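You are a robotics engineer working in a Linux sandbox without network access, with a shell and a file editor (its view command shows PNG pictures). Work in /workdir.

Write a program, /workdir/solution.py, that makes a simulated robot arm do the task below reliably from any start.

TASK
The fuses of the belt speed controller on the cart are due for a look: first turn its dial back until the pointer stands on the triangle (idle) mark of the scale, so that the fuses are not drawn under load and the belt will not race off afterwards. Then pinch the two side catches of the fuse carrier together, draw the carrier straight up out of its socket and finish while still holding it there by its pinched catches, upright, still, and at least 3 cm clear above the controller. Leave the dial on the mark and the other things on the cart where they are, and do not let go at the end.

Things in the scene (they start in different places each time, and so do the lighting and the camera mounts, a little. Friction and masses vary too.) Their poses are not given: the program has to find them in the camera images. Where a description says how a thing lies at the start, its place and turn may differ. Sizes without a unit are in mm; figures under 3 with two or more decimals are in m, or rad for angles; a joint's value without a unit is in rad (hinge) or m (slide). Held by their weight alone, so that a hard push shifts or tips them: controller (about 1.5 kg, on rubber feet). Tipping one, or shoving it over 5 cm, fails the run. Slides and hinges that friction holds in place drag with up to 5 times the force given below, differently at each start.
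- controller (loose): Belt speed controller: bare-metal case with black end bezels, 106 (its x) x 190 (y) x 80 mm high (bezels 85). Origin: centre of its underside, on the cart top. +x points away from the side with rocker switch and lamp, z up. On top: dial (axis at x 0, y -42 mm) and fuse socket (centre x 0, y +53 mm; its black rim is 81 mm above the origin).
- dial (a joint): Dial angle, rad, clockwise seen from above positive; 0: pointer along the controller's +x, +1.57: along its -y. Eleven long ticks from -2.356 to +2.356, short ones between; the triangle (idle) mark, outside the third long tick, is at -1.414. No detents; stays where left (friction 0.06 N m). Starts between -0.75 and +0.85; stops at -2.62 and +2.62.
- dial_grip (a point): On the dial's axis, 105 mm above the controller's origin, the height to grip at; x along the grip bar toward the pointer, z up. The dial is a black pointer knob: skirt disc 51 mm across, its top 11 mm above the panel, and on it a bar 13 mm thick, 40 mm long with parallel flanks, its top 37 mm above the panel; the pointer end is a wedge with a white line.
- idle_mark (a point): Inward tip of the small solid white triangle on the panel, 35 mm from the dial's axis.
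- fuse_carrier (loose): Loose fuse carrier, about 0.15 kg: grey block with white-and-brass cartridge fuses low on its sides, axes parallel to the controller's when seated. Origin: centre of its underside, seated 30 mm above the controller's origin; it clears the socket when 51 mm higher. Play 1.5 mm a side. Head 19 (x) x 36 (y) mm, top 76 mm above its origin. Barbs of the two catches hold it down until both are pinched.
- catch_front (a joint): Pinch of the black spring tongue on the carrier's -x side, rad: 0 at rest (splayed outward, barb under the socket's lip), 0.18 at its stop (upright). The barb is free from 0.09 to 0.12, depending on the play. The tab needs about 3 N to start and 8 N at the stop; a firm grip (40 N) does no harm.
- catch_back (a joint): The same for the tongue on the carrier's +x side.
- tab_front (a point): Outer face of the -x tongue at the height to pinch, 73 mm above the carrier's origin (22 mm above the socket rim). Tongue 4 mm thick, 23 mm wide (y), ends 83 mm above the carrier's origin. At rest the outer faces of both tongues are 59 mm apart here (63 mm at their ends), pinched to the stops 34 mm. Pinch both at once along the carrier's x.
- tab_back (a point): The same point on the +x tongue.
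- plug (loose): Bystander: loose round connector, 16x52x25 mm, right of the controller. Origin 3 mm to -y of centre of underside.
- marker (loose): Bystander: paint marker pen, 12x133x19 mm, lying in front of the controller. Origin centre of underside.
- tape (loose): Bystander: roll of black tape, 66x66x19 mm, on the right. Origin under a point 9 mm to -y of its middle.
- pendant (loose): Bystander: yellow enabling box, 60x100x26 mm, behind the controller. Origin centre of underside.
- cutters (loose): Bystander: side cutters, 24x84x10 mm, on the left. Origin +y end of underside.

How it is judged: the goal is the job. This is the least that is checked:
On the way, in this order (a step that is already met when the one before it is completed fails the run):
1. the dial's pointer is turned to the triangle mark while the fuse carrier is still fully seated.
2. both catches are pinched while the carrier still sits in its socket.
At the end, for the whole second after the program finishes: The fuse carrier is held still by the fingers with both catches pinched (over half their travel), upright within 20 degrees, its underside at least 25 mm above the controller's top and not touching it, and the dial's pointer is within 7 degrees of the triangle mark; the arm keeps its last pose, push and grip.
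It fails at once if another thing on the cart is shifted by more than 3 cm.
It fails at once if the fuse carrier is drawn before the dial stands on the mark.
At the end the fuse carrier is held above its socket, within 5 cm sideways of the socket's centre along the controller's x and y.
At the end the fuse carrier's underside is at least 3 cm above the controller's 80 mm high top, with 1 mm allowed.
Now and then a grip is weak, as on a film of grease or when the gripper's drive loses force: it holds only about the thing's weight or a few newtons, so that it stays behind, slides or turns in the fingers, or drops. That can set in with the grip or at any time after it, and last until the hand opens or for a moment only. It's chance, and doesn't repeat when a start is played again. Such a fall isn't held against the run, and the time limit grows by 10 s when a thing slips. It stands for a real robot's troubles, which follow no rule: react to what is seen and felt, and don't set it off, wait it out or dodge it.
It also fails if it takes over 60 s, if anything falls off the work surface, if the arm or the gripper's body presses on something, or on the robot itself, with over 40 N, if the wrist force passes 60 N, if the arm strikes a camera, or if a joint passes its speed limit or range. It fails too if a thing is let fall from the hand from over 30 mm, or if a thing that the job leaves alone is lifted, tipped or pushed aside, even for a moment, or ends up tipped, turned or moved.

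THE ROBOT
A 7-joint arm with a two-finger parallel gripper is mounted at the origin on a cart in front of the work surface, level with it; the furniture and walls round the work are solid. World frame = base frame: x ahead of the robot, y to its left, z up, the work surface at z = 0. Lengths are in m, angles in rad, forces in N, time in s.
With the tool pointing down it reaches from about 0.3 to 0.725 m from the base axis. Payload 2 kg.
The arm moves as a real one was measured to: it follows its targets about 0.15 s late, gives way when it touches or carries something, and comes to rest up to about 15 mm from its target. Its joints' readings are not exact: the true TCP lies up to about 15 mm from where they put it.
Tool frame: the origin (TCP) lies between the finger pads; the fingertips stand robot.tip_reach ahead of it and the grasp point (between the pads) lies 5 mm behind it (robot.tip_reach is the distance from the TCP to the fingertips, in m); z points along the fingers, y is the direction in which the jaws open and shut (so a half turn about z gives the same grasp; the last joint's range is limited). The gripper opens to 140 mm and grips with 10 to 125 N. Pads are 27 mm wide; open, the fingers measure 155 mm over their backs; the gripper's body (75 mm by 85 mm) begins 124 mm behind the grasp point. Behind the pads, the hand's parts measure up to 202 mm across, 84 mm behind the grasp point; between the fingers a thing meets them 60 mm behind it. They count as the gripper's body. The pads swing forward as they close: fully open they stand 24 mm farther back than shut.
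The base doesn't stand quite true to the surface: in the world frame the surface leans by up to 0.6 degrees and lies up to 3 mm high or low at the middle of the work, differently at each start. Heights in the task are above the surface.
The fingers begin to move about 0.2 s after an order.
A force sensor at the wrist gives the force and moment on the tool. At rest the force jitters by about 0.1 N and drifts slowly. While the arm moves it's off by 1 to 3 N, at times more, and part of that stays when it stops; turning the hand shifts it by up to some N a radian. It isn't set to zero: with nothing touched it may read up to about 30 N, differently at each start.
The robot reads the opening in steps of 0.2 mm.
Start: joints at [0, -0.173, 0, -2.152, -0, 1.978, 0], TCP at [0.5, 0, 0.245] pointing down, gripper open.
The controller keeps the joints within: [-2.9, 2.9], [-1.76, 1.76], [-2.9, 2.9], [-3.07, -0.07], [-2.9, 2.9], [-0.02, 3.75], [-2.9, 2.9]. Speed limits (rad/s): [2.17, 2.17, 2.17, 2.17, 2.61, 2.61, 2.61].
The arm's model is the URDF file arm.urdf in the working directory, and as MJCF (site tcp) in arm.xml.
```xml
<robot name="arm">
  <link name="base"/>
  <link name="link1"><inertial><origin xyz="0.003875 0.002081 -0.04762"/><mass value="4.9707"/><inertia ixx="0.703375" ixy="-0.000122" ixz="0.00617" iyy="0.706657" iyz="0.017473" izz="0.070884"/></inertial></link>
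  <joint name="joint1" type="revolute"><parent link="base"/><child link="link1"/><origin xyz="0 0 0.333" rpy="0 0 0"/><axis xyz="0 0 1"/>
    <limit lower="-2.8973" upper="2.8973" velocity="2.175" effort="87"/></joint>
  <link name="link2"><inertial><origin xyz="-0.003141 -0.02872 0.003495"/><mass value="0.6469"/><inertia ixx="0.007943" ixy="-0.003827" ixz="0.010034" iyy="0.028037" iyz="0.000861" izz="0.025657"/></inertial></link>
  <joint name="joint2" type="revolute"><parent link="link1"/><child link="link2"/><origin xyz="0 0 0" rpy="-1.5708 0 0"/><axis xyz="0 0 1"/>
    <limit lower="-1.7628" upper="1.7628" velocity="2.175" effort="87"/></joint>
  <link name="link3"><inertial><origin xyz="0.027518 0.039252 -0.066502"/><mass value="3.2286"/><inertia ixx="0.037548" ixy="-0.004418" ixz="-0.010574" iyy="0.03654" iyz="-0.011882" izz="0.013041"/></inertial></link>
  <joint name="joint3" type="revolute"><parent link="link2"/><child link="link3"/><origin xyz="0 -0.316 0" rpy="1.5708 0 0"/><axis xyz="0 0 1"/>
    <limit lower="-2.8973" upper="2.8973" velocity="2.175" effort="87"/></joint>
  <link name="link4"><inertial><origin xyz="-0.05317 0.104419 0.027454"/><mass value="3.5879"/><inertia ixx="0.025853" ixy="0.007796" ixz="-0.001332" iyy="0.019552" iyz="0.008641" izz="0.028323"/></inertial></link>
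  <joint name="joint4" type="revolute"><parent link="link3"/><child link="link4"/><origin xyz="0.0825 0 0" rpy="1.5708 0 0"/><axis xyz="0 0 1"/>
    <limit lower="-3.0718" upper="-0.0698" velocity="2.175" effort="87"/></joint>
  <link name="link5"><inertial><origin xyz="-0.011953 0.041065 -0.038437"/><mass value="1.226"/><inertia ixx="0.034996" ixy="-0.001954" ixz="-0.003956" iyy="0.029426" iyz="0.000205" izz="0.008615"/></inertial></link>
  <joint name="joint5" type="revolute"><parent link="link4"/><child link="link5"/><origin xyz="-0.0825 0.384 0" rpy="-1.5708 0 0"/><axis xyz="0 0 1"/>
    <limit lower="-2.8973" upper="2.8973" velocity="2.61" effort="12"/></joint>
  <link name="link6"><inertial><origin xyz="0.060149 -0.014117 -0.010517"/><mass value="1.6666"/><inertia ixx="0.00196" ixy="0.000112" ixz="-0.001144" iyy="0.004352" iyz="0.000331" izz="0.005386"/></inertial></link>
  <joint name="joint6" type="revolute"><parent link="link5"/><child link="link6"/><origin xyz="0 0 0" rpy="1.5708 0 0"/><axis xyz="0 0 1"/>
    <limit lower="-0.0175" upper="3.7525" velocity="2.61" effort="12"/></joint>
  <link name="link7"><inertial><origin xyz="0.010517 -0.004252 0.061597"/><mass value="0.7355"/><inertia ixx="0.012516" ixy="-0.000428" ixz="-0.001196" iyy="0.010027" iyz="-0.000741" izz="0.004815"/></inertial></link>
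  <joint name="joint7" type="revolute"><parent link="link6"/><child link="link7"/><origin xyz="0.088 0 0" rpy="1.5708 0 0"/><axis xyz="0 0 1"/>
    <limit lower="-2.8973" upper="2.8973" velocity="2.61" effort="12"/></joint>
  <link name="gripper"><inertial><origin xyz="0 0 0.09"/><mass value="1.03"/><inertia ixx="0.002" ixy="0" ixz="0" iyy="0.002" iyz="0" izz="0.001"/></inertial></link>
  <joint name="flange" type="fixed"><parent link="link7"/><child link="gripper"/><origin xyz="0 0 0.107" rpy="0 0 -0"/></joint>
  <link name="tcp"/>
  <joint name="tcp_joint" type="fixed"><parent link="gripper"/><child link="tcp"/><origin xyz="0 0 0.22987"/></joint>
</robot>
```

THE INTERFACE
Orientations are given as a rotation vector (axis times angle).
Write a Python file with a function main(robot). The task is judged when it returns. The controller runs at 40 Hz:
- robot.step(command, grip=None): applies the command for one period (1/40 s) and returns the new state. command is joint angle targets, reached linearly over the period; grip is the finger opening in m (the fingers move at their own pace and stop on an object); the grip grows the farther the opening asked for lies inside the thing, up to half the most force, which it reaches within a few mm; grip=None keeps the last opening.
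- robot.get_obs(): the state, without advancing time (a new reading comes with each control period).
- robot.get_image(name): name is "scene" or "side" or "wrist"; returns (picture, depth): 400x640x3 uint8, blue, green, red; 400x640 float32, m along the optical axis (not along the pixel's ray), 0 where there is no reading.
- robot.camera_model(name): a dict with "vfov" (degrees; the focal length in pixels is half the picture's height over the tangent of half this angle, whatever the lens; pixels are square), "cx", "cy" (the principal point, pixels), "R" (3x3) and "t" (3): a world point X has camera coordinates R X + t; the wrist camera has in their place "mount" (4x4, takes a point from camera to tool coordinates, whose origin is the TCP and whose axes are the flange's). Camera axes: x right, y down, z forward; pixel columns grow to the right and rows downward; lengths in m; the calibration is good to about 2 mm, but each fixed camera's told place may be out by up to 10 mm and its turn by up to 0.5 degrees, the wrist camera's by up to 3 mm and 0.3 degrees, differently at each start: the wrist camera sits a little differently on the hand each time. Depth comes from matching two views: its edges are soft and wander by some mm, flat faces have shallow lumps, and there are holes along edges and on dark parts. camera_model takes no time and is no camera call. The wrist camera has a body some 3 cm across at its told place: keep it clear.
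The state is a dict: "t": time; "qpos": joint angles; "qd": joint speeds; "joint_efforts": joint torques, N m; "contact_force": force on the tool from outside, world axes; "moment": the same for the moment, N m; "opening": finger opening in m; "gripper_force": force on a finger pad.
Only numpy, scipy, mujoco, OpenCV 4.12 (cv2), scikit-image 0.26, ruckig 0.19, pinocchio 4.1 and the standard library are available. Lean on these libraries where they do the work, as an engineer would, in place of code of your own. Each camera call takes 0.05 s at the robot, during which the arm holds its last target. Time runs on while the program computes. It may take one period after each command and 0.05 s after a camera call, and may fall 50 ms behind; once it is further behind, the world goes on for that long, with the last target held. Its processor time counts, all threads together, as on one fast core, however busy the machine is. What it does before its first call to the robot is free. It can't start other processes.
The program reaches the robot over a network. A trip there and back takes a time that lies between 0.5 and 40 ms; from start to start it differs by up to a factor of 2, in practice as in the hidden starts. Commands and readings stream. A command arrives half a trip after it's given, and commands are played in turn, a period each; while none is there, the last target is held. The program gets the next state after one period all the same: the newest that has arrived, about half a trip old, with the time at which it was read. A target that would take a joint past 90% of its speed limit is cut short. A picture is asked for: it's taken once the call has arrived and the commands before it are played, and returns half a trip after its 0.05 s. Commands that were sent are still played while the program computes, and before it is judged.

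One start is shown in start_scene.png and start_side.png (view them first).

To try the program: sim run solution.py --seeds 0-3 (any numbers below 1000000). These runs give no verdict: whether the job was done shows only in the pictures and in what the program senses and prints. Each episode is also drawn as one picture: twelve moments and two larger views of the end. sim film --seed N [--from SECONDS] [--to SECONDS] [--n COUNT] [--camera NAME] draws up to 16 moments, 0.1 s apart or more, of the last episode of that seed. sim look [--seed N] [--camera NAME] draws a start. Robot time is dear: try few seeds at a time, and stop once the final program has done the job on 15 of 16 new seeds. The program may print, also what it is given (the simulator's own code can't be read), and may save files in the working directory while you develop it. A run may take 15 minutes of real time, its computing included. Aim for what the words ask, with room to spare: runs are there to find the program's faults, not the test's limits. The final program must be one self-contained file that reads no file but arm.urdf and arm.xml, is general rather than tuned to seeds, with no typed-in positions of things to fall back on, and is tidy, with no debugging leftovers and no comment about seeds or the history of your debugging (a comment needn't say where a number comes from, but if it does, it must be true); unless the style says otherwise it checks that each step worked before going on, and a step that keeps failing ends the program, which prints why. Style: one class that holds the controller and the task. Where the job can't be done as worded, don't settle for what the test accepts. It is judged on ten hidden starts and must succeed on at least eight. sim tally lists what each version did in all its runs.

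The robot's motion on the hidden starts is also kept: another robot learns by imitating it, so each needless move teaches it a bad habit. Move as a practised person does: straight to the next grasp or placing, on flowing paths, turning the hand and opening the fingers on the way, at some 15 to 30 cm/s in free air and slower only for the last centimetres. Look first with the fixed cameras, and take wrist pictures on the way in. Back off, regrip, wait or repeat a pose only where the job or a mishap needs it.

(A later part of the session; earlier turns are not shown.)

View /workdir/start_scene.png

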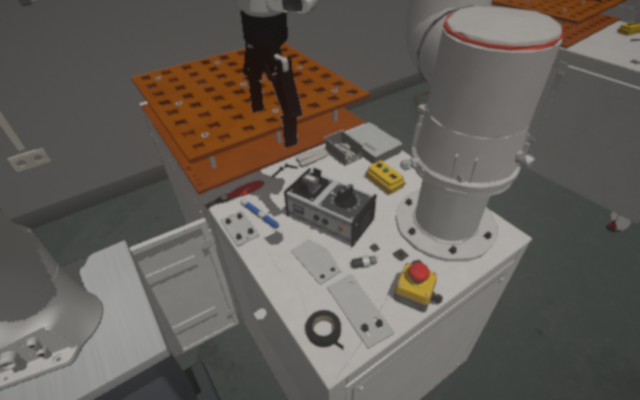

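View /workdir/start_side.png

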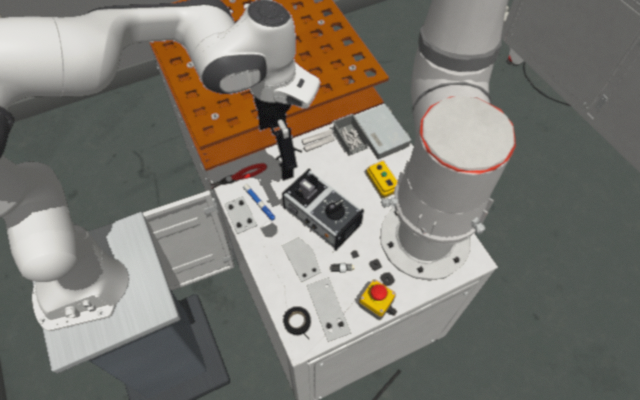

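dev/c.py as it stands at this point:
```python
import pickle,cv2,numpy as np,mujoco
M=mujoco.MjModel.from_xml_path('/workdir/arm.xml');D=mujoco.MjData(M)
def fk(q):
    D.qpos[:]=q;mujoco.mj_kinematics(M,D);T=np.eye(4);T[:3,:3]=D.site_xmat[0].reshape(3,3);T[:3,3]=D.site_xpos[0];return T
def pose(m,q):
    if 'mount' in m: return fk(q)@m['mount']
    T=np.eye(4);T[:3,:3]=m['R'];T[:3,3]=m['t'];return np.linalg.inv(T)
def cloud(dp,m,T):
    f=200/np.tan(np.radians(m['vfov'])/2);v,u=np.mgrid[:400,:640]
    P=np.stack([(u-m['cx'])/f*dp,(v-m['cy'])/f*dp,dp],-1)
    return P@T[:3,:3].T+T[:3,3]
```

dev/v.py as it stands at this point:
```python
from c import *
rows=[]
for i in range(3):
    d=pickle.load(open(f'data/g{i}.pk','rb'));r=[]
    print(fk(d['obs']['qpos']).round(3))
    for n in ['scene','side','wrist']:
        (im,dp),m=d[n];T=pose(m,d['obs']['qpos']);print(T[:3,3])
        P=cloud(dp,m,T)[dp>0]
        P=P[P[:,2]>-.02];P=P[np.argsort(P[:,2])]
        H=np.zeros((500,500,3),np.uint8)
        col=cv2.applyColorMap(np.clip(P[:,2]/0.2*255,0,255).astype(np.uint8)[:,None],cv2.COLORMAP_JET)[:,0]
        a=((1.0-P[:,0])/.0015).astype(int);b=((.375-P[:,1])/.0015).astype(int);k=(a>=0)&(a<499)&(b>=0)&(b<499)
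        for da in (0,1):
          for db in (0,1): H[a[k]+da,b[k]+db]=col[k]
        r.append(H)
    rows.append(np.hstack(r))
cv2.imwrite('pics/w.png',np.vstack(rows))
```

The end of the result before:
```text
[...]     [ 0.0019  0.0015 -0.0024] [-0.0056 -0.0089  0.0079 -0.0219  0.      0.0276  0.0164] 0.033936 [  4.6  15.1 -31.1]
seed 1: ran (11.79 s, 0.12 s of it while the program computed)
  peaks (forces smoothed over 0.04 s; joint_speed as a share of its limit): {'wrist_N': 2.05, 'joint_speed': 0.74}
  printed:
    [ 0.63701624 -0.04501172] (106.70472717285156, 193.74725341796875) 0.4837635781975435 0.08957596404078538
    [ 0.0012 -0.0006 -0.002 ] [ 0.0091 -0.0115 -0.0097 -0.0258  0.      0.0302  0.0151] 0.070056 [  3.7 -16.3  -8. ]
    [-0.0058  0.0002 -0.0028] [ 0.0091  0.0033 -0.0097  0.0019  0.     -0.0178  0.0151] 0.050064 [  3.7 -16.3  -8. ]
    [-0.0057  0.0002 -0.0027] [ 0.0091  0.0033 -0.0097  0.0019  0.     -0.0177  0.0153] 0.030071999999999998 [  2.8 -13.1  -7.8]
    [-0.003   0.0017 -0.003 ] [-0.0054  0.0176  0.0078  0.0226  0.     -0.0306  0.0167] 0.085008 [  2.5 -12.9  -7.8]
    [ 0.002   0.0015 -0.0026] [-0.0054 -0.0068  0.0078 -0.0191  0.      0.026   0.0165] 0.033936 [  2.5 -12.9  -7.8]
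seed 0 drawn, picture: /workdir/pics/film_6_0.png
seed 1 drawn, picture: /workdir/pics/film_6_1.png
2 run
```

```bash
cd /workdir; cat > dev/v.py <<'E'
from c import *
rows=[]
L=[pickle.load(open(f'data/e{i}.pk','rb')) for i in range(2)]
for j in range(3,8):
    r=[]
    for log,pics in L:
        im,dp=pics[j][1];r.append(im)
    dc=cv2.applyColorMap(np.clip((dp-0.2)/0.15*255,0,255).astype(np.uint8),cv2.COLORMAP_JET); dc[dp==0]=0
    rows.append(np.hstack(r+[dc]))
cv2.imwrite('pics/w.png',np.vstack(rows))
import matplotlib
E
python dev/v.py
```

View /workdir/pics/w.png

View /workdir/pics/film_6_1.png

```text
Traceback (most recent call last):
  File "/workdir/dev/v.py", line 11, in <module>
    import matplotlib
ModuleNotFoundError: No module named 'matplotlib'
```

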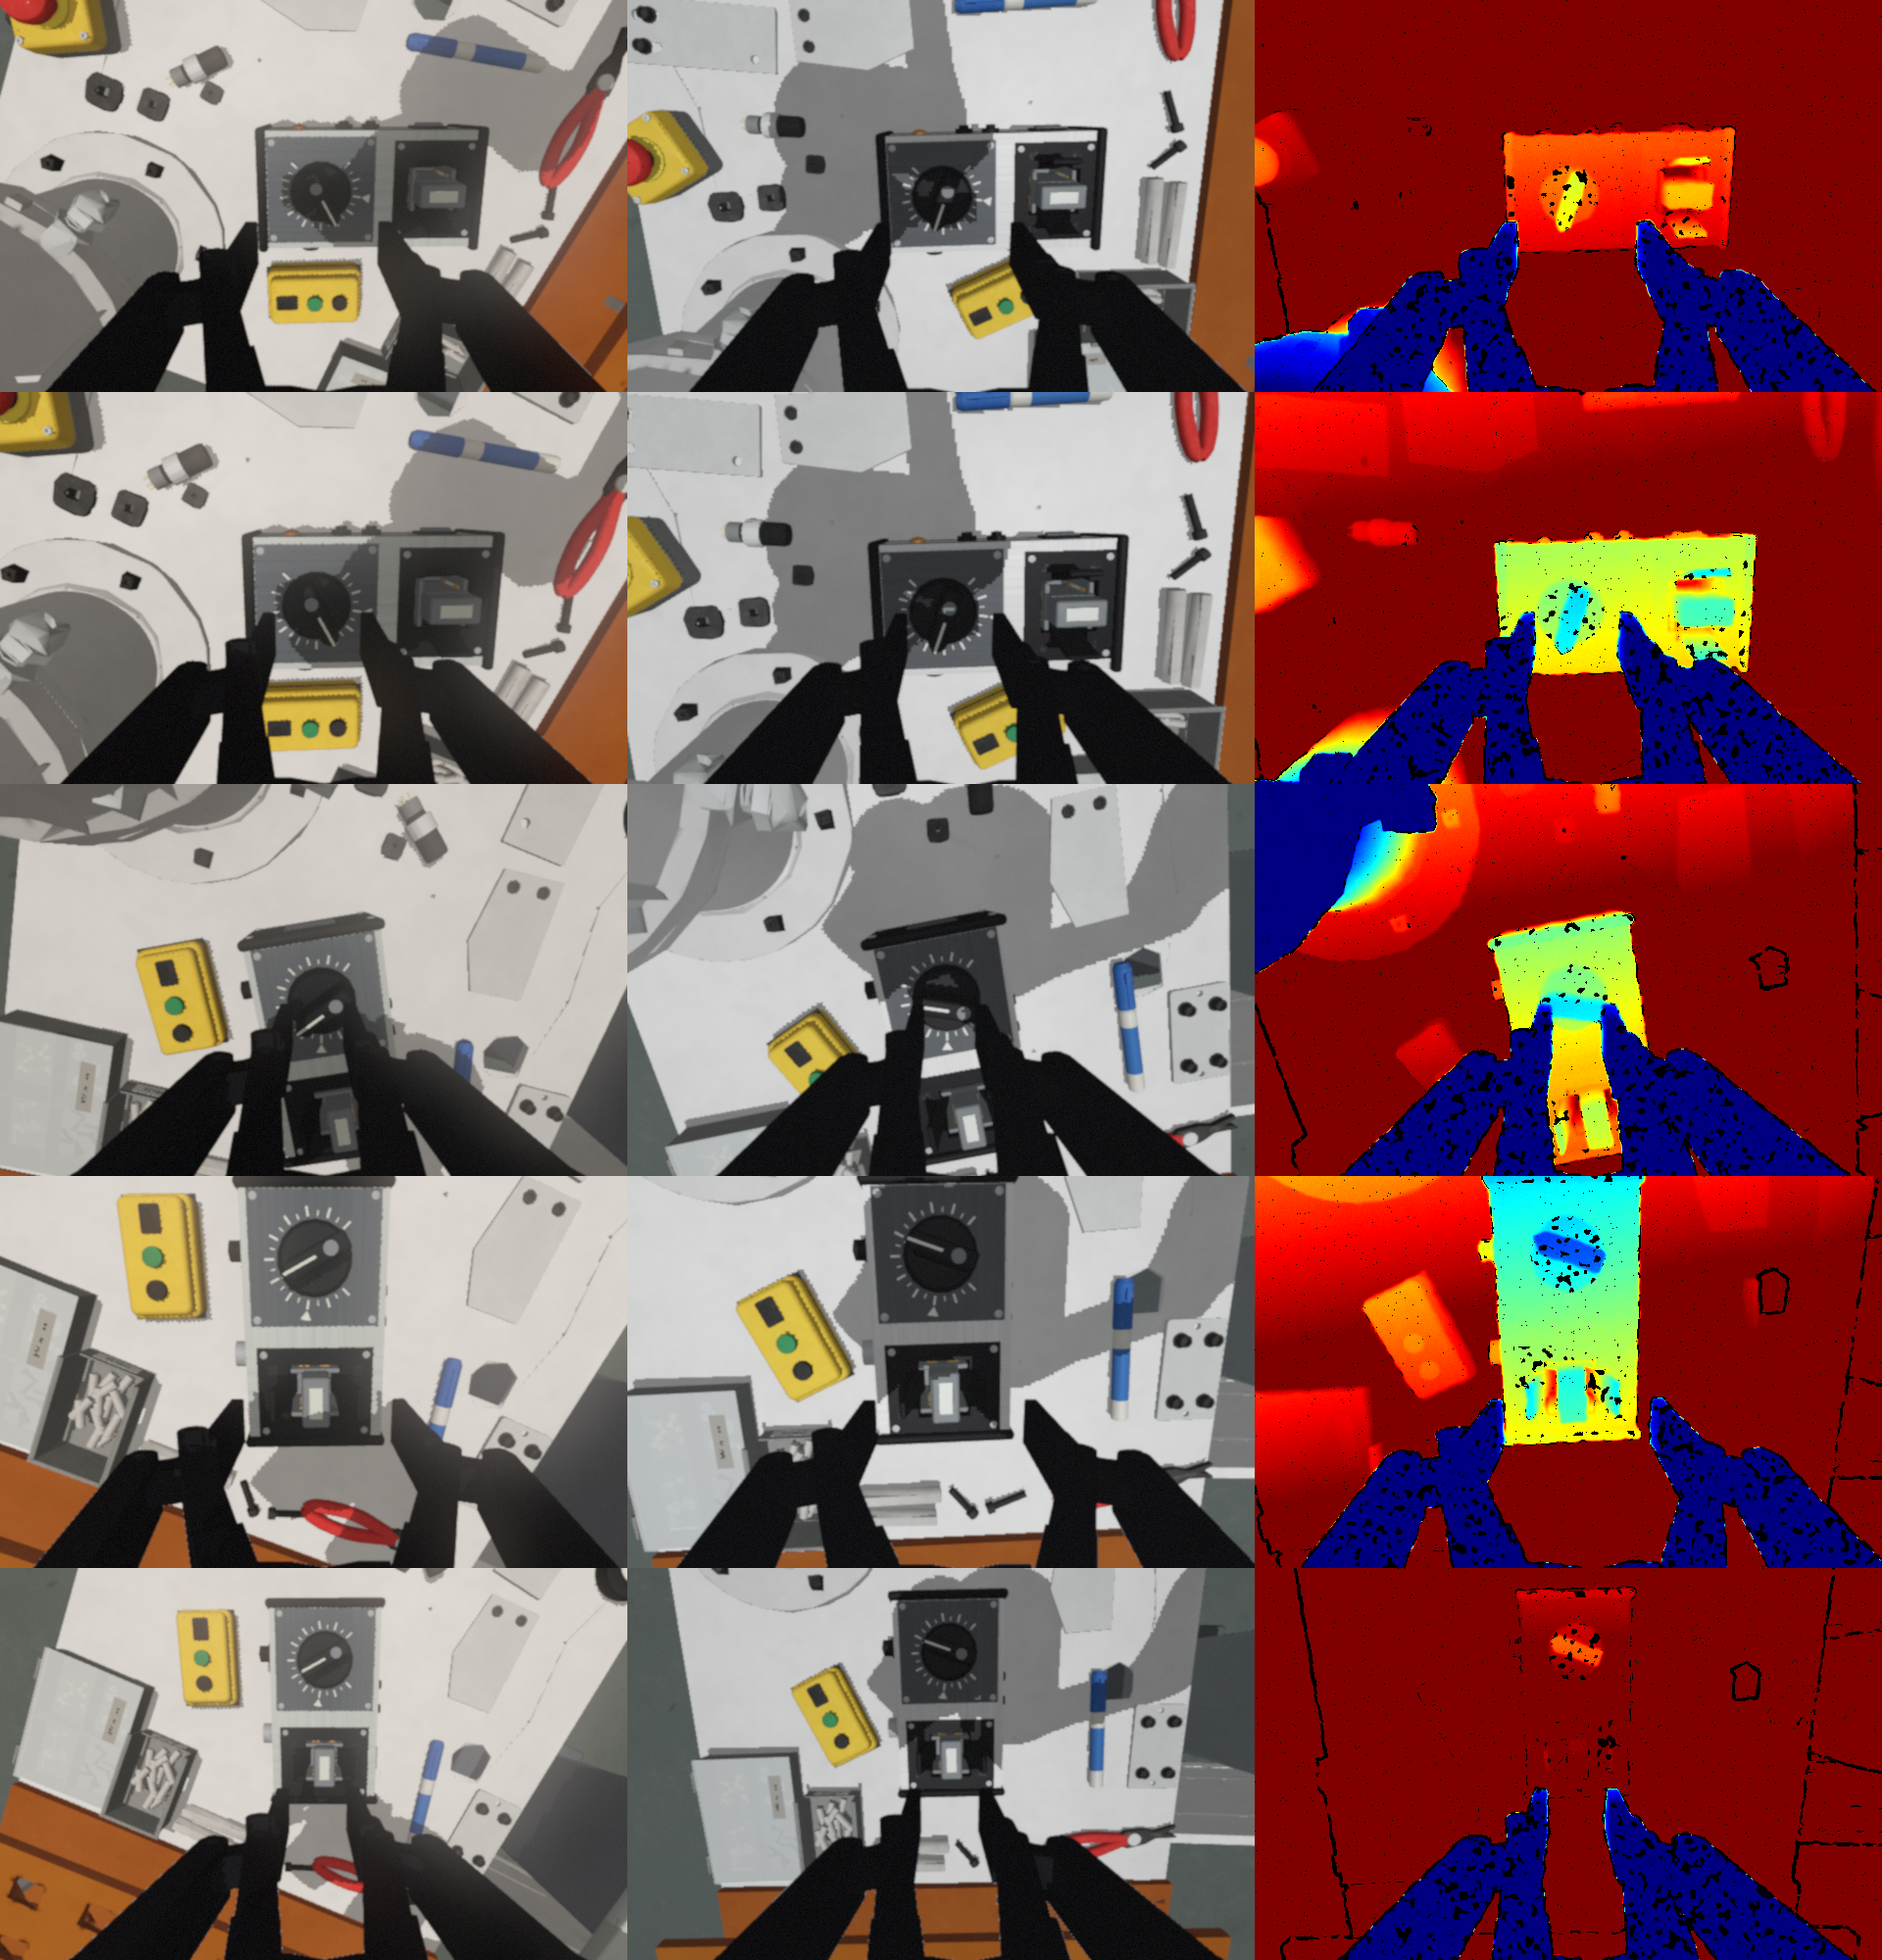

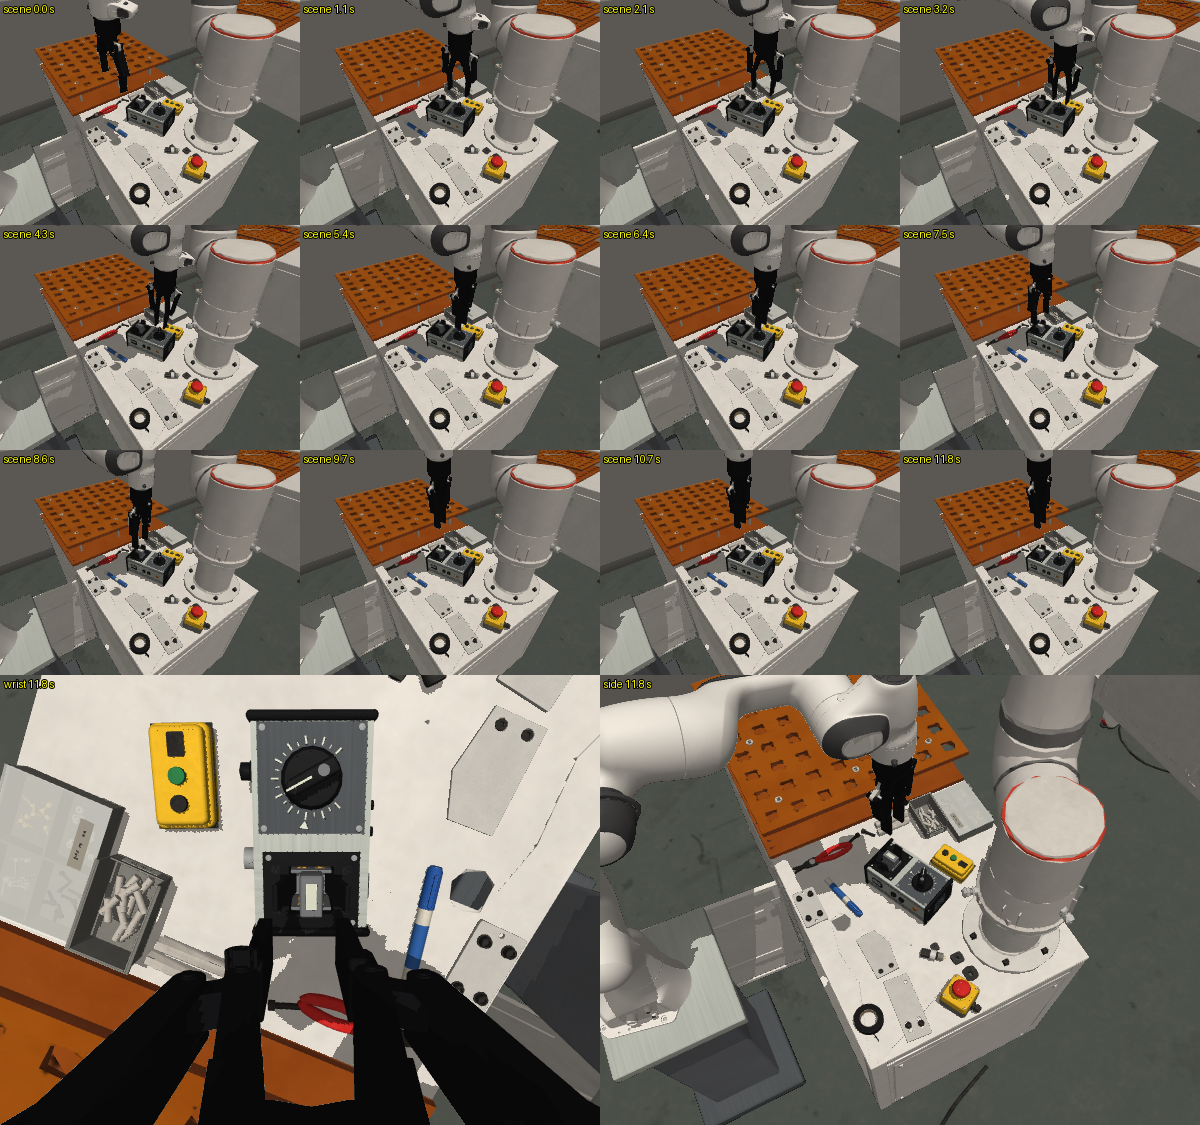

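```bash
cd /workdir; cat > dev/v.py <<'E'
from c import *
from scipy.spatial.transform import Rotation as Ro
np.set_printoptions(precision=4,suppress=True,linewidth=200)
L=[pickle.load(open(f'data/e{i}.pk','rb')) for i in range(2)]
rows=[]
for log,pics in L:
  r=[]
  for j in (2,3,4,5,6,7):
    n,(im,dp),m,o,o2=pics[j];T=pose(m,o2['qpos']);P=cloud(dp,m,T)
    k=(dp>0)&(abs(P[...,2]-.09)<.02)&(abs(P[...,1]+.03)<.13)&(abs(P[...,0]-.63)<.1)
    Q=P[k];z=np.median(Q[:,2]);Q2=Q[abs(Q[:,2]-z)<.004]
    for it in range(3):
        A=np.c_[Q2[:,:2]-[.63,-.04],np.ones(len(Q2))];co=np.linalg.lstsq(A,Q2[:,2],rcond=None)[0];res=Q2[:,2]-A@co;Q2=Q2[abs(res)<.002]
    kk=(k&(abs(P[...,2]-z)<.005)).astype(np.uint8);kk=cv2.morphologyEx(kk,cv2.MORPH_OPEN,np.ones((3,3)))
    nn,l,s,_=cv2.connectedComponentsWithStats(kk);Q=P[l==1+np.argmax(s[1:,4])]
    c,wh,a=cv2.minAreaRect((Q[:,:2]*1000).astype(np.float32));a=np.radians((a+45)%90-45);c=np.array(c)/1000
    Tb=P[(dp>0)&(abs(P[...,2]-.01)<.02)];print(j,co,res.std().round(5),c,np.round(wh,1),round(a,3),np.median(Tb[:,2]))
    if j in(3,6):
        s=.00025;gx,gy=np.mgrid[-.06:.06:s,-.105:.105:s]
        W=np.stack([c[0]+gx*np.cos(a)-gy*np.sin(a),c[1]+gx*np.sin(a)+gy*np.cos(a),0*gx],-1);W[...,2]=(W[...,:2]-[.63,-.04])@co[:2]+co[2]
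        C=(W-T[:3,3])@T[:3,:3];f=200/np.tan(np.radians(m['vfov'])/2)
        r.append(cv2.remap(im,(C[...,0]/C[...,2]*f+m['cx']).astype('f'),(C[...,1]/C[...,2]*f+m['cy']).astype('f'),cv2.INTER_CUBIC))
  rows.append(np.hstack(r))
cv2.imwrite('pics/w.png',(255*(np.vstack(rows)/255)**.7).astype(np.uint8))
log=L[0][0]
for xx,q,o in log[:290:4]:
    T=fk(o['qpos']);print(round(o['t'],3),xx,(T[:3,3]-xx[:3])*1000,Ro.from_matrix(T[:3,:3]@fk(q)[:3,:3].T).as_rotvec(),(o['qpos']-q)*1000//1,round(o['opening'],4),o['contact_force'].round(1))
E
python dev/v.py
```

View /workdir/pics/w.png

```text
2 [ 0.0098 -0.025   0.089 ] 0.00082 [ 0.6347 -0.0407] [106.5 184.1] 0.482 0.009232533401685783
3 [ 0.0084 -0.0274  0.0849] 0.0008 [ 0.6283 -0.0469] [102.5 184.3] 0.476 0.006686667099486926
4 [ 0.0096 -0.0246  0.085 ] 0.00079 [ 0.6278 -0.0447] [103.8 183.9] 0.468 0.007160963252480418
5 [ 0.0066 -0.024   0.0853] 0.00077 [ 0.6511 -0.0838] [105.2 100.1] 0.432 0.007483031110533167
6 [ 0.0094 -0.0224  0.0876] 0.0008 [ 0.6337 -0.0374] [103.9 184.5] 0.478 0.007493954509428552
7 [ 0.0101 -0.0262  0.0878] 0.00083 [ 0.6338 -0.0428] [100.4 184.3] 0.473 0.00887746147847207
2 [ 0.0185 -0.0212  0.0944] 0.00081 [ 0.6381 -0.0361] [106.1 182.6] 0.051 0.013577392168709373
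3 [ 0.016  -0.0255  0.0901] 0.0008 [ 0.6332 -0.042 ] [103.3 184.1] 0.051 0.013179966643334484
4 [ 0.0193 -0.0229  0.0901] 0.00078 [ 0.6338 -0.0401] [104.5 184. ] 0.053 0.012979405834002311
5 [ 0.0193 -0.02    0.0904] 0.00077 [ 0.6342 -0.0871] [100.  100.6] 0.05 0.01209612397642118
6 [ 0.0213 -0.0172  0.0927] 0.00078 [ 0.637  -0.0378] [103.5 184.7] 0.062 0.0123213631849034
7 [ 0.0214 -0.0209  0.0932] 0.00083 [ 0.6388 -0.0427] [101.8 183.6] 0.052 0.013236184174567511
0.192 [ 0.4989 -0.      0.2442  0.0001] [-0.0229  0.0131  0.0086] [ 0.      0.0021 -0.0001] [ 0.  1.  0.  2.  0. -3.  0.] 0.1399 [  2.9 -17.4  -8.1]
0.292 [ 0.5014 -0.0013  0.2435  0.0078] [-2.605   1.3184  0.632 ] [-0.      0.0022 -0.0078] [ 2. -7. -1. -5.  0. -4. 10.] 0.1399 [  2.9 -17.5  -7.8]
0.392 [ 0.5113 -0.0065  0.2407  0.0382] [-12.8749   6.4872   3.0009] [-0.0001  0.0032 -0.0382] [ 12. -38.   0. -33.   0.  -9.  50.] 0.1376 [  2.7 -17.4  -8.3]
0.492 [ 0.5301 -0.0162  0.2354  0.0956] [-31.2113  15.539    7.3145] [-0.0001  0.0048 -0.0873] [ 29. -95.  -1. -86.   0. -15. 116.] 0.1136 [  1.6 -16.1  -7.7]
0.592 [ 0.5559 -0.0297  0.2281  0.1749] [-48.8297  23.6719  12.6112] [ 0.0004 -0.0002 -0.1351] [  43. -157.   -3. -149.    0.   -9.  176.] 0.0885 [  1.3 -15.5  -7.8]
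0.692 [ 0.5851 -0.0449  0.2198  0.2645] [-58.8739  27.1426  16.9261] [ 0.0011 -0.0103 -0.1703] [  48. -202.   -6. -204.    0.   12.  213.] 0.0702 [  1.7 -15.8  -8.8]
0.792 [ 0.6132 -0.0596  0.2119  0.3506] [-60.1364  25.7951  17.6637] [ 0.0007 -0.017  -0.1838] [  44. -216.   -9. -236.    0.   37.  219.] 0.0701 [  2.2 -16.9  -7.5]
0.892 [ 0.6358 -0.0714  0.2055  0.4201] [-52.9843  21.0038  14.0635] [-0.0008 -0.0181 -0.1717] [  35. -196.  -10. -234.    0.   55.  197.] 0.0701 [  2.9 -17.7  -7.6]
0.992 [ 0.6502 -0.0789  0.2014  0.4642] [-37.7246  13.9167   7.2711] [-0.0025 -0.0206 -0.1373] [  25. -149.  -10. -197.    0.   68.  152.] 0.0701 [  4.5 -17.9  -7.6]
1.092 [ 0.656  -0.0819  0.1997  0.4819] [-18.4091   6.0517  -0.4716] [-0.0044 -0.0263 -0.0913] [  15.  -89.  -10. -136.    0.   73.   97.] 0.0701 [  3.5 -16.6  -8.4]
1.192 [ 0.6566 -0.0822  0.1996  0.4838] [-3.7545  0.5082 -6.0108] [-0.0057 -0.0268 -0.0511] [ 10. -38. -10. -77.   0.  66.  51.] 0.0701 [  4.6 -17.2  -9.5]
1.292 [ 0.6566 -0.0822  0.1996  0.4838] [ 1.6713 -0.7379 -6.7077] [-0.0057 -0.0223 -0.0298] [  9. -15. -10. -44.   0.  52.  29.] 0.0701 [  4.5 -16.4  -8. ]
1.392 [ 0.6566 -0.0822  0.1996  0.4838] [ 2.0397 -0.7011 -3.9402] [-0.0054 -0.0192 -0.0211] [  9. -12. -10. -32.   0.  40.  21.] 0.0701 [  4.2 -16.2  -7.8]
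1.492 [ 0.6566 -0.0822  0.1996  0.4838] [ 1.9429 -0.6826 -1.9851] [-0.0053 -0.0177 -0.0176] [  9. -12. -10. -27.   0.  33.  17.] 0.0701 [  3.7 -16.2  -7.5]
1.592 [ 0.6566 -0.0822  0.1996  0.4838] [ 1.5408 -0.6309 -1.8656] [-0.0052 -0.0164 -0.0161] [  9. -12. -10. -26.   0.  31.  16.] 0.0701 [  3.5 -16.   -8.3]
1.692 [ 0.6566 -0.0822  0.1996  0.4838] [ 1.2827 -0.6    -1.9376] [-0.0051 -0.0156 -0.0155] [  9. -12. -10. -26.   0.  30.  15.] 0.0701 [  3.6 -16.4  -8.1]
1.792 [ 0.6566 -0.0822  0.1996  0.4838] [ 1.238  -0.5972 -1.95  ] [-0.0051 -0.0155 -0.0153] [  9. -12. -10. -26.   0.  30.  15.] 0.0701 [  3.6 -16.3  -7.9]
1.892 [ 0.6566 -0.0822  0.1996  0.4838] [ 1.2292 -0.5942 -1.9526] [-0.0051 -0.0155 -0.0152] [  9. -12. -10. -26.   0.  30.  15.] 0.0701 [  3.7 -16.4  -8. ]
1.992 [ 0.6566 -0.0822  0.1996  0.4838] [ 1.2257 -0.5903 -1.9528] [-0.0051 -0.0155 -0.0151] [  9. -12. -10. -26.   0.  30.  15.] 0.0701 [  3.7 -16.3  -8. ]
2.092 [ 0.6566 -0.0822  0.1996  0.4838] [ 1.2252 -0.5937 -1.9526] [-0.0051 -0.0155 -0.0151] [  9. -12. -10. -26.   0.  30.  15.] 0.0701 [  3.7 -16.4  -8. ]
2.258 [ 0.6566 -0.0822  0.1995  0.4838] [ 1.2249 -0.5938 -1.9256] [-0.0051 -0.0155 -0.0151] [  9. -12. -10. -26.   0.  30.  15.] 0.0701 [  3.6 -16.3  -7.9]
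2.358 [ 0.6566 -0.0822  0.197   0.4838] [ 1.2245 -0.5916  0.6271] [-0.0051 -0.0155 -0.0151] [  9. -13. -10. -22.   0.  24.  15.] 0.0701 [  3.7 -16.4  -7.9]
2.458 [ 0.6566 -0.0822  0.1886  0.4838] [ 1.1822 -0.5881  8.9669] [-0.005  -0.0153 -0.0151] [  9. -18. -10.  -8.   0.   4.  15.] 0.0677 [  3.6 -16.4  -7.7]
2.558 [ 0.6566 -0.0822  0.1765  0.4838] [-0.0077 -0.4456 18.3827] [-0.0045 -0.0107 -0.0151] [  9. -24. -10.   9.   0. -23.  15.] 0.0502 [  4.  -15.8  -7.4]
2.658 [ 0.6566 -0.0822  0.1657  0.4838] [-4.5552  0.0975 19.9406] [-0.0027  0.0055 -0.0151] [  9. -24. -10.  17.   0. -47.  15.] 0.0501 [  3.8 -16.2  -5.9]
2.758 [ 0.6566 -0.0822  0.1602  0.4838] [-7.7353  0.4628 12.1017] [-0.0012  0.0189 -0.0151] [  9. -16. -10.  12.   0. -47.  15.] 0.0501 [  2.9 -16.7  -6.8]
2.858 [ 0.6566 -0.0822  0.1596  0.4838] [-7.888   0.4524  1.3457] [-0.0008  0.0233 -0.0151] [  9.  -4. -10.   4.   0. -31.  15.] 0.0501 [  4.2 -16.1  -9.8]
2.958 [ 0.6566 -0.0822  0.1596  0.4838] [-7.0734  0.3387 -3.1464] [-0.0009  0.0232 -0.015 ] [  9.   3. -10.   1.   0. -22.  15.] 0.0501 [  3.3 -16.6  -9. ]
3.058 [ 0.6566 -0.0822  0.1596  0.4838] [-6.1181  0.2209 -2.8432] [-0.0012  0.0205 -0.015 ] [  9.   3. -10.   1.   0. -19.  15.] 0.0501 [  3.7 -16.6  -8. ]
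3.158 [ 0.6566 -0.0822  0.1596  0.4838] [-5.815   0.1829 -2.7692] [-0.0013  0.0196 -0.015 ] [  9.   3. -10.   1.   0. -18.  15.] 0.0501 [  3.8 -16.4  -7.9]
3.258 [ 0.6566 -0.0822  0.1596  0.4838] [-5.7782  0.1778 -2.7605] [-0.0013  0.0195 -0.015 ] [  9.   3. -10.   1.   0. -18.  15.] 0.0501 [  3.8 -16.3  -7.9]
3.358 [ 0.6566 -0.0822  0.1596  0.4838] [-5.7701  0.1783 -2.7592] [-0.0013  0.0195 -0.015 ] [  9.   3. -10.   1.   0. -18.  15.] 0.0501 [  3.6 -16.2  -8. ]
3.458 [ 0.6566 -0.0822  0.1596  0.4838] [-5.7677  0.1776 -2.7574] [-0.0013  0.0195 -0.015 ] [  9.   3. -10.   1.   0. -18.  15.] 0.0501 [  3.7 -16.4  -7.9]
3.558 [ 0.6566 -0.0822  0.1596  0.4838] [-5.7691  0.1758 -2.7587] [-0.0013  0.0195 -0.015 ] [  9.   3. -10.   1.   0. -18.  15.] 0.0501 [  3.7 -16.3  -8. ]
3.658 [ 0.6566 -0.0822  0.1596  0.4838] [-5.7672  0.1771 -2.757 ] [-0.0013  0.0195 -0.015 ] [  9.   3. -10.   1.   0. -18.  15.] 0.0501 [  3.7 -16.3  -8.1]
3.758 [ 0.6566 -0.0822  0.1596  0.4838] [-5.7684  0.1746 -2.7579] [-0.0013  0.0195 -0.015 ] [  9.   3. -10.   1.   0. -18.  15.] 0.0501 [  3.7 -16.3  -8.1]
3.917 [ 0.6566 -0.0822  0.1596  0.4839] [-5.7667  0.177  -2.7572] [-0.0013  0.0194 -0.0151] [  9.   3. -10.   1.   0. -18.  15.] 0.0501 [  3.7 -16.1  -8. ]
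4.017 [ 0.6566 -0.0822  0.1596  0.4946] [-5.7683  0.1763 -2.758 ] [-0.0014  0.0194 -0.0259] [  9.   3. -10.   1.   0. -18.  25.] 0.0501 [  3.7 -16.3  -8. ]
4.117 [ 0.6566 -0.0822  0.1596  0.5394] [-5.7663  0.1782 -2.7588] [-0.0018  0.0194 -0.0672] [  9.   3. -10.   1.   0. -18.  67.] 0.0477 [  3.9 -16.3  -8. ]
4.217 [ 0.6566 -0.0822  0.1596  0.6301] [-5.7619  0.1744 -2.7571] [-0.0025  0.0193 -0.1373] [  9.   3. -10.   1.   0. -18. 137.] 0.0302 [  3.9 -16.6  -8. ]
4.317 [ 0.6566 -0.0822  0.1596  0.7672] [-5.7571  0.1768 -2.7551] [-0.0033  0.0192 -0.2212] [  9.   3. -10.   1.   0. -18. 221.] 0.0301 [  4.4 -16.5  -8.3]
4.417 [ 0.6566 -0.0822  0.1596  0.9421] [-5.7456  0.1761 -2.7533] [-0.0041  0.0191 -0.3018] [  9.   3. -10.   1.   0. -18. 301.] 0.0301 [  4.3 -16.3  -7.6]
4.517 [ 0.6566 -0.0822  0.1596  1.1398] [-5.7349  0.1738 -2.7515] [-0.0047  0.0189 -0.3644] [  9.   3. -10.   1.   0. -18. 364.] 0.0301 [  4.7 -15.2  -7.4]
4.617 [ 0.6566 -0.0822  0.1596  1.3424] [-5.7329  0.1715 -2.7501] [-0.005   0.0189 -0.3985] [  9.   3. -10.   1.   0. -18. 398.] 0.0301 [  4.6 -15.   -7.6]
4.717 [ 0.6566 -0.0822  0.1596  1.5308] [-5.7319  0.173  -2.7482] [-0.005   0.0189 -0.3984] [  9.   3. -10.   1.   0. -18. 398.] 0.0301 [  4.6 -15.4  -7.9]
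4.817 [ 0.6566 -0.0822  0.1596  1.6883] [-5.7328  0.1736 -2.7498] [-0.0047  0.0189 -0.3641] [  9.   3. -10.   1.   0. -18. 364.] 0.0301 [  3.5 -14.1  -8.3]
4.917 [ 0.6566 -0.0822  0.1596  1.8028] [-5.7329  0.1712 -2.7492] [-0.0041  0.019  -0.3006] [  9.   3. -10.   1.   0. -18. 300.] 0.0301 [  3.1 -13.4  -8.3]
5.017 [ 0.6566 -0.0822  0.1596  1.8699] [-5.7329  0.1723 -2.7495] [-0.0033  0.0191 -0.2188] [  9.   3. -10.   1.   0. -18. 218.] 0.0301 [  2.9 -14.2  -7.1]
5.117 [ 0.6566 -0.0822  0.1596  1.8953] [-5.7326  0.1728 -2.749 ] [-0.0025  0.0192 -0.1346] [  9.   3. -10.   1.   0. -18. 134.] 0.0301 [  3.  -13.4  -7.8]
5.217 [ 0.6566 -0.0822  0.1596  1.8978] [-5.7331  0.1723 -2.7495] [-0.0019  0.0193 -0.0698] [  9.   3. -10.   1.   0. -18.  69.] 0.0301 [  3.  -12.7  -8. ]
5.317 [ 0.6566 -0.0822  0.1596  1.8978] [-5.7333  0.1708 -2.7498] [-0.0016  0.0193 -0.0375] [  9.   3. -10.   1.   0. -18.  37.] 0.0301 [  2.6 -13.1  -7.6]
5.417 [ 0.6566 -0.0822  0.1596  1.8978] [-5.7333  0.1727 -2.7504] [-0.0014  0.0193 -0.0242] [  9.   3. -10.   1.   0. -18.  24.] 0.0301 [  2.9 -13.2  -8.1]
5.517 [ 0.6566 -0.0822  0.1596  1.8978] [-5.7345  0.1723 -2.7508] [-0.0014  0.0194 -0.0188] [  9.   3. -10.   1.   0. -18.  18.] 0.0301 [  2.8 -13.2  -7.7]
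5.617 [ 0.6566 -0.0822  0.1596  1.8978] [-5.7338  0.1731 -2.75  ] [-0.0014  0.0194 -0.0167] [  9.   3. -10.   1.   0. -18.  16.] 0.0301 [  2.7 -13.   -7.9]
5.717 [ 0.6566 -0.0822  0.1596  1.8978] [-5.7328  0.1733 -2.7502] [-0.0014  0.0193 -0.0158] [  9.   3. -10.   1.   0. -18.  15.] 0.0301 [  2.7 -13.1  -7.9]
5.817 [ 0.6566 -0.0822  0.1596  1.8978] [-5.7328  0.1734 -2.7494] [-0.0014  0.0193 -0.0154] [  9.   3. -10.   1.   0. -18.  15.] 0.0301 [  2.7 -13.1  -7.9]
5.917 [ 0.6566 -0.0822  0.1596  1.8978] [-5.7322  0.173  -2.7493] [-0.0014  0.0193 -0.0153] [  9.   3. -10.   1.   0. -18.  15.] 0.0301 [  2.7 -13.2  -7.8]
6.017 [ 0.6566 -0.0822  0.1596  1.8978] [-5.7324  0.1734 -2.7494] [-0.0014  0.0193 -0.0152] [  9.   3. -10.   1.   0. -18.  15.] 0.0301 [  2.7 -13.   -7.9]
6.117 [ 0.6566 -0.0822  0.1596  1.8978] [-5.7337  0.1734 -2.7506] [-0.0014  0.0194 -0.0152] [  9.   3. -10.   1.   0. -18.  15.] 0.0301 [  2.7 -13.1  -7.8]
6.275 [ 0.6565 -0.0822  0.1596  1.8978] [-5.7257  0.1599 -2.7494] [-0.0014  0.0193 -0.0152] [  9.   3. -10.   1.   0. -18.  15.] 0.0301 [  2.7 -13.1  -7.7]
6.375 [ 0.6558 -0.0808  0.1596  1.9003] [-5.0241 -1.1765 -2.7495] [-0.0014  0.0193 -0.0177] [  7.   6. -10.   6.   0. -20.  15.] 0.0301 [  2.6 -13.   -7.7]
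6.475 [ 0.6531 -0.0756  0.1596  1.9101] [-2.222  -6.2841 -2.7494] [-0.0014  0.0193 -0.0268] [ -1.  16. -10.  22.   0. -25.  17.] 0.0323 [  2.9 -13.4  -8. ]
6.575 [ 0.6478 -0.0656  0.1596  1.9286] [  3.2507 -14.0956  -2.7995] [-0.0004  0.0193 -0.0407] [-15.  36.  -7.  51.   0. -35.  20.] 0.0564 [  2.3 -13.5  -7.2]
6.675 [ 0.6406 -0.0518  0.1596  1.9542] [  9.3929 -21.0707  -3.5988] [ 0.0017  0.0219 -0.0546] [-31.  60.  -1.  85.   0. -47.  23.] 0.0815 [  2.8 -14.9  -7.6]
6.775 [ 0.6324 -0.0362  0.1596  1.9831] [ 13.0378 -24.0104  -4.6636] [ 0.0033  0.0279 -0.0637] [-41.  76.   4. 107.   0. -59.  27.] 0.085 [  2.4 -13.5  -8.9]
6.875 [ 0.6245 -0.0212  0.1596  2.0108] [ 14.1519 -22.1221  -4.7898] [ 0.0037  0.032  -0.0653] [-42.  81.   7. 113.   0. -65.  30.] 0.085 [  4.1 -13.3  -8. ]
6.975 [ 0.6182 -0.0092  0.1596  2.0332] [ 12.2687 -16.6805  -4.0194] [ 0.0031  0.034  -0.0596] [-36.  74.   8. 103.   0. -64.  32.] 0.085 [  1.7 -11.8  -7.6]
7.075 [ 0.6142 -0.0015  0.1596  2.0474] [ 7.9095 -9.5258 -3.0406] [ 0.0023  0.0342 -0.0481] [-25.  58.   8.  83.   0. -59.  32.] 0.085 [  2.5 -11.7  -6.6]
7.175 [0.6125 0.0016 0.1596 2.0532] [ 2.6188 -2.5557 -2.3811] [ 0.0018  0.033  -0.0341] [-14.  40.   8.  58.   0. -51.  29.] 0.085 [  1.4 -11.4  -8.2]
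7.275 [0.6124 0.0019 0.1596 2.0538] [-1.5416  1.7401 -2.1576] [ 0.0017  0.0308 -0.0229] [ -7.  25.   8.  37.   0. -43.  25.] 0.085 [  2.2 -12.8  -8.2]
7.375 [0.6124 0.0019 0.1596 2.0538] [-3.2167  2.0811 -2.2869] [ 0.0017  0.0285 -0.0179] [ -6.  18.   8.  26.   0. -37.  20.] 0.085 [  2.  -13.   -7.7]
7.475 [0.6124 0.0019 0.1596 2.0538] [-3.2854  1.7085 -2.6928] [ 0.0016  0.0269 -0.0159] [ -6.  17.   7.  23.   0. -33.  18.] 0.085 [  2.6 -12.9  -7.6]
7.575 [0.6124 0.0019 0.1596 2.0538] [-3.1453  1.655  -2.9843] [ 0.0016  0.0262 -0.015 ] [ -6.  17.   7.  22.   0. -32.  17.] 0.085 [  2.4 -12.9  -7.9]
```

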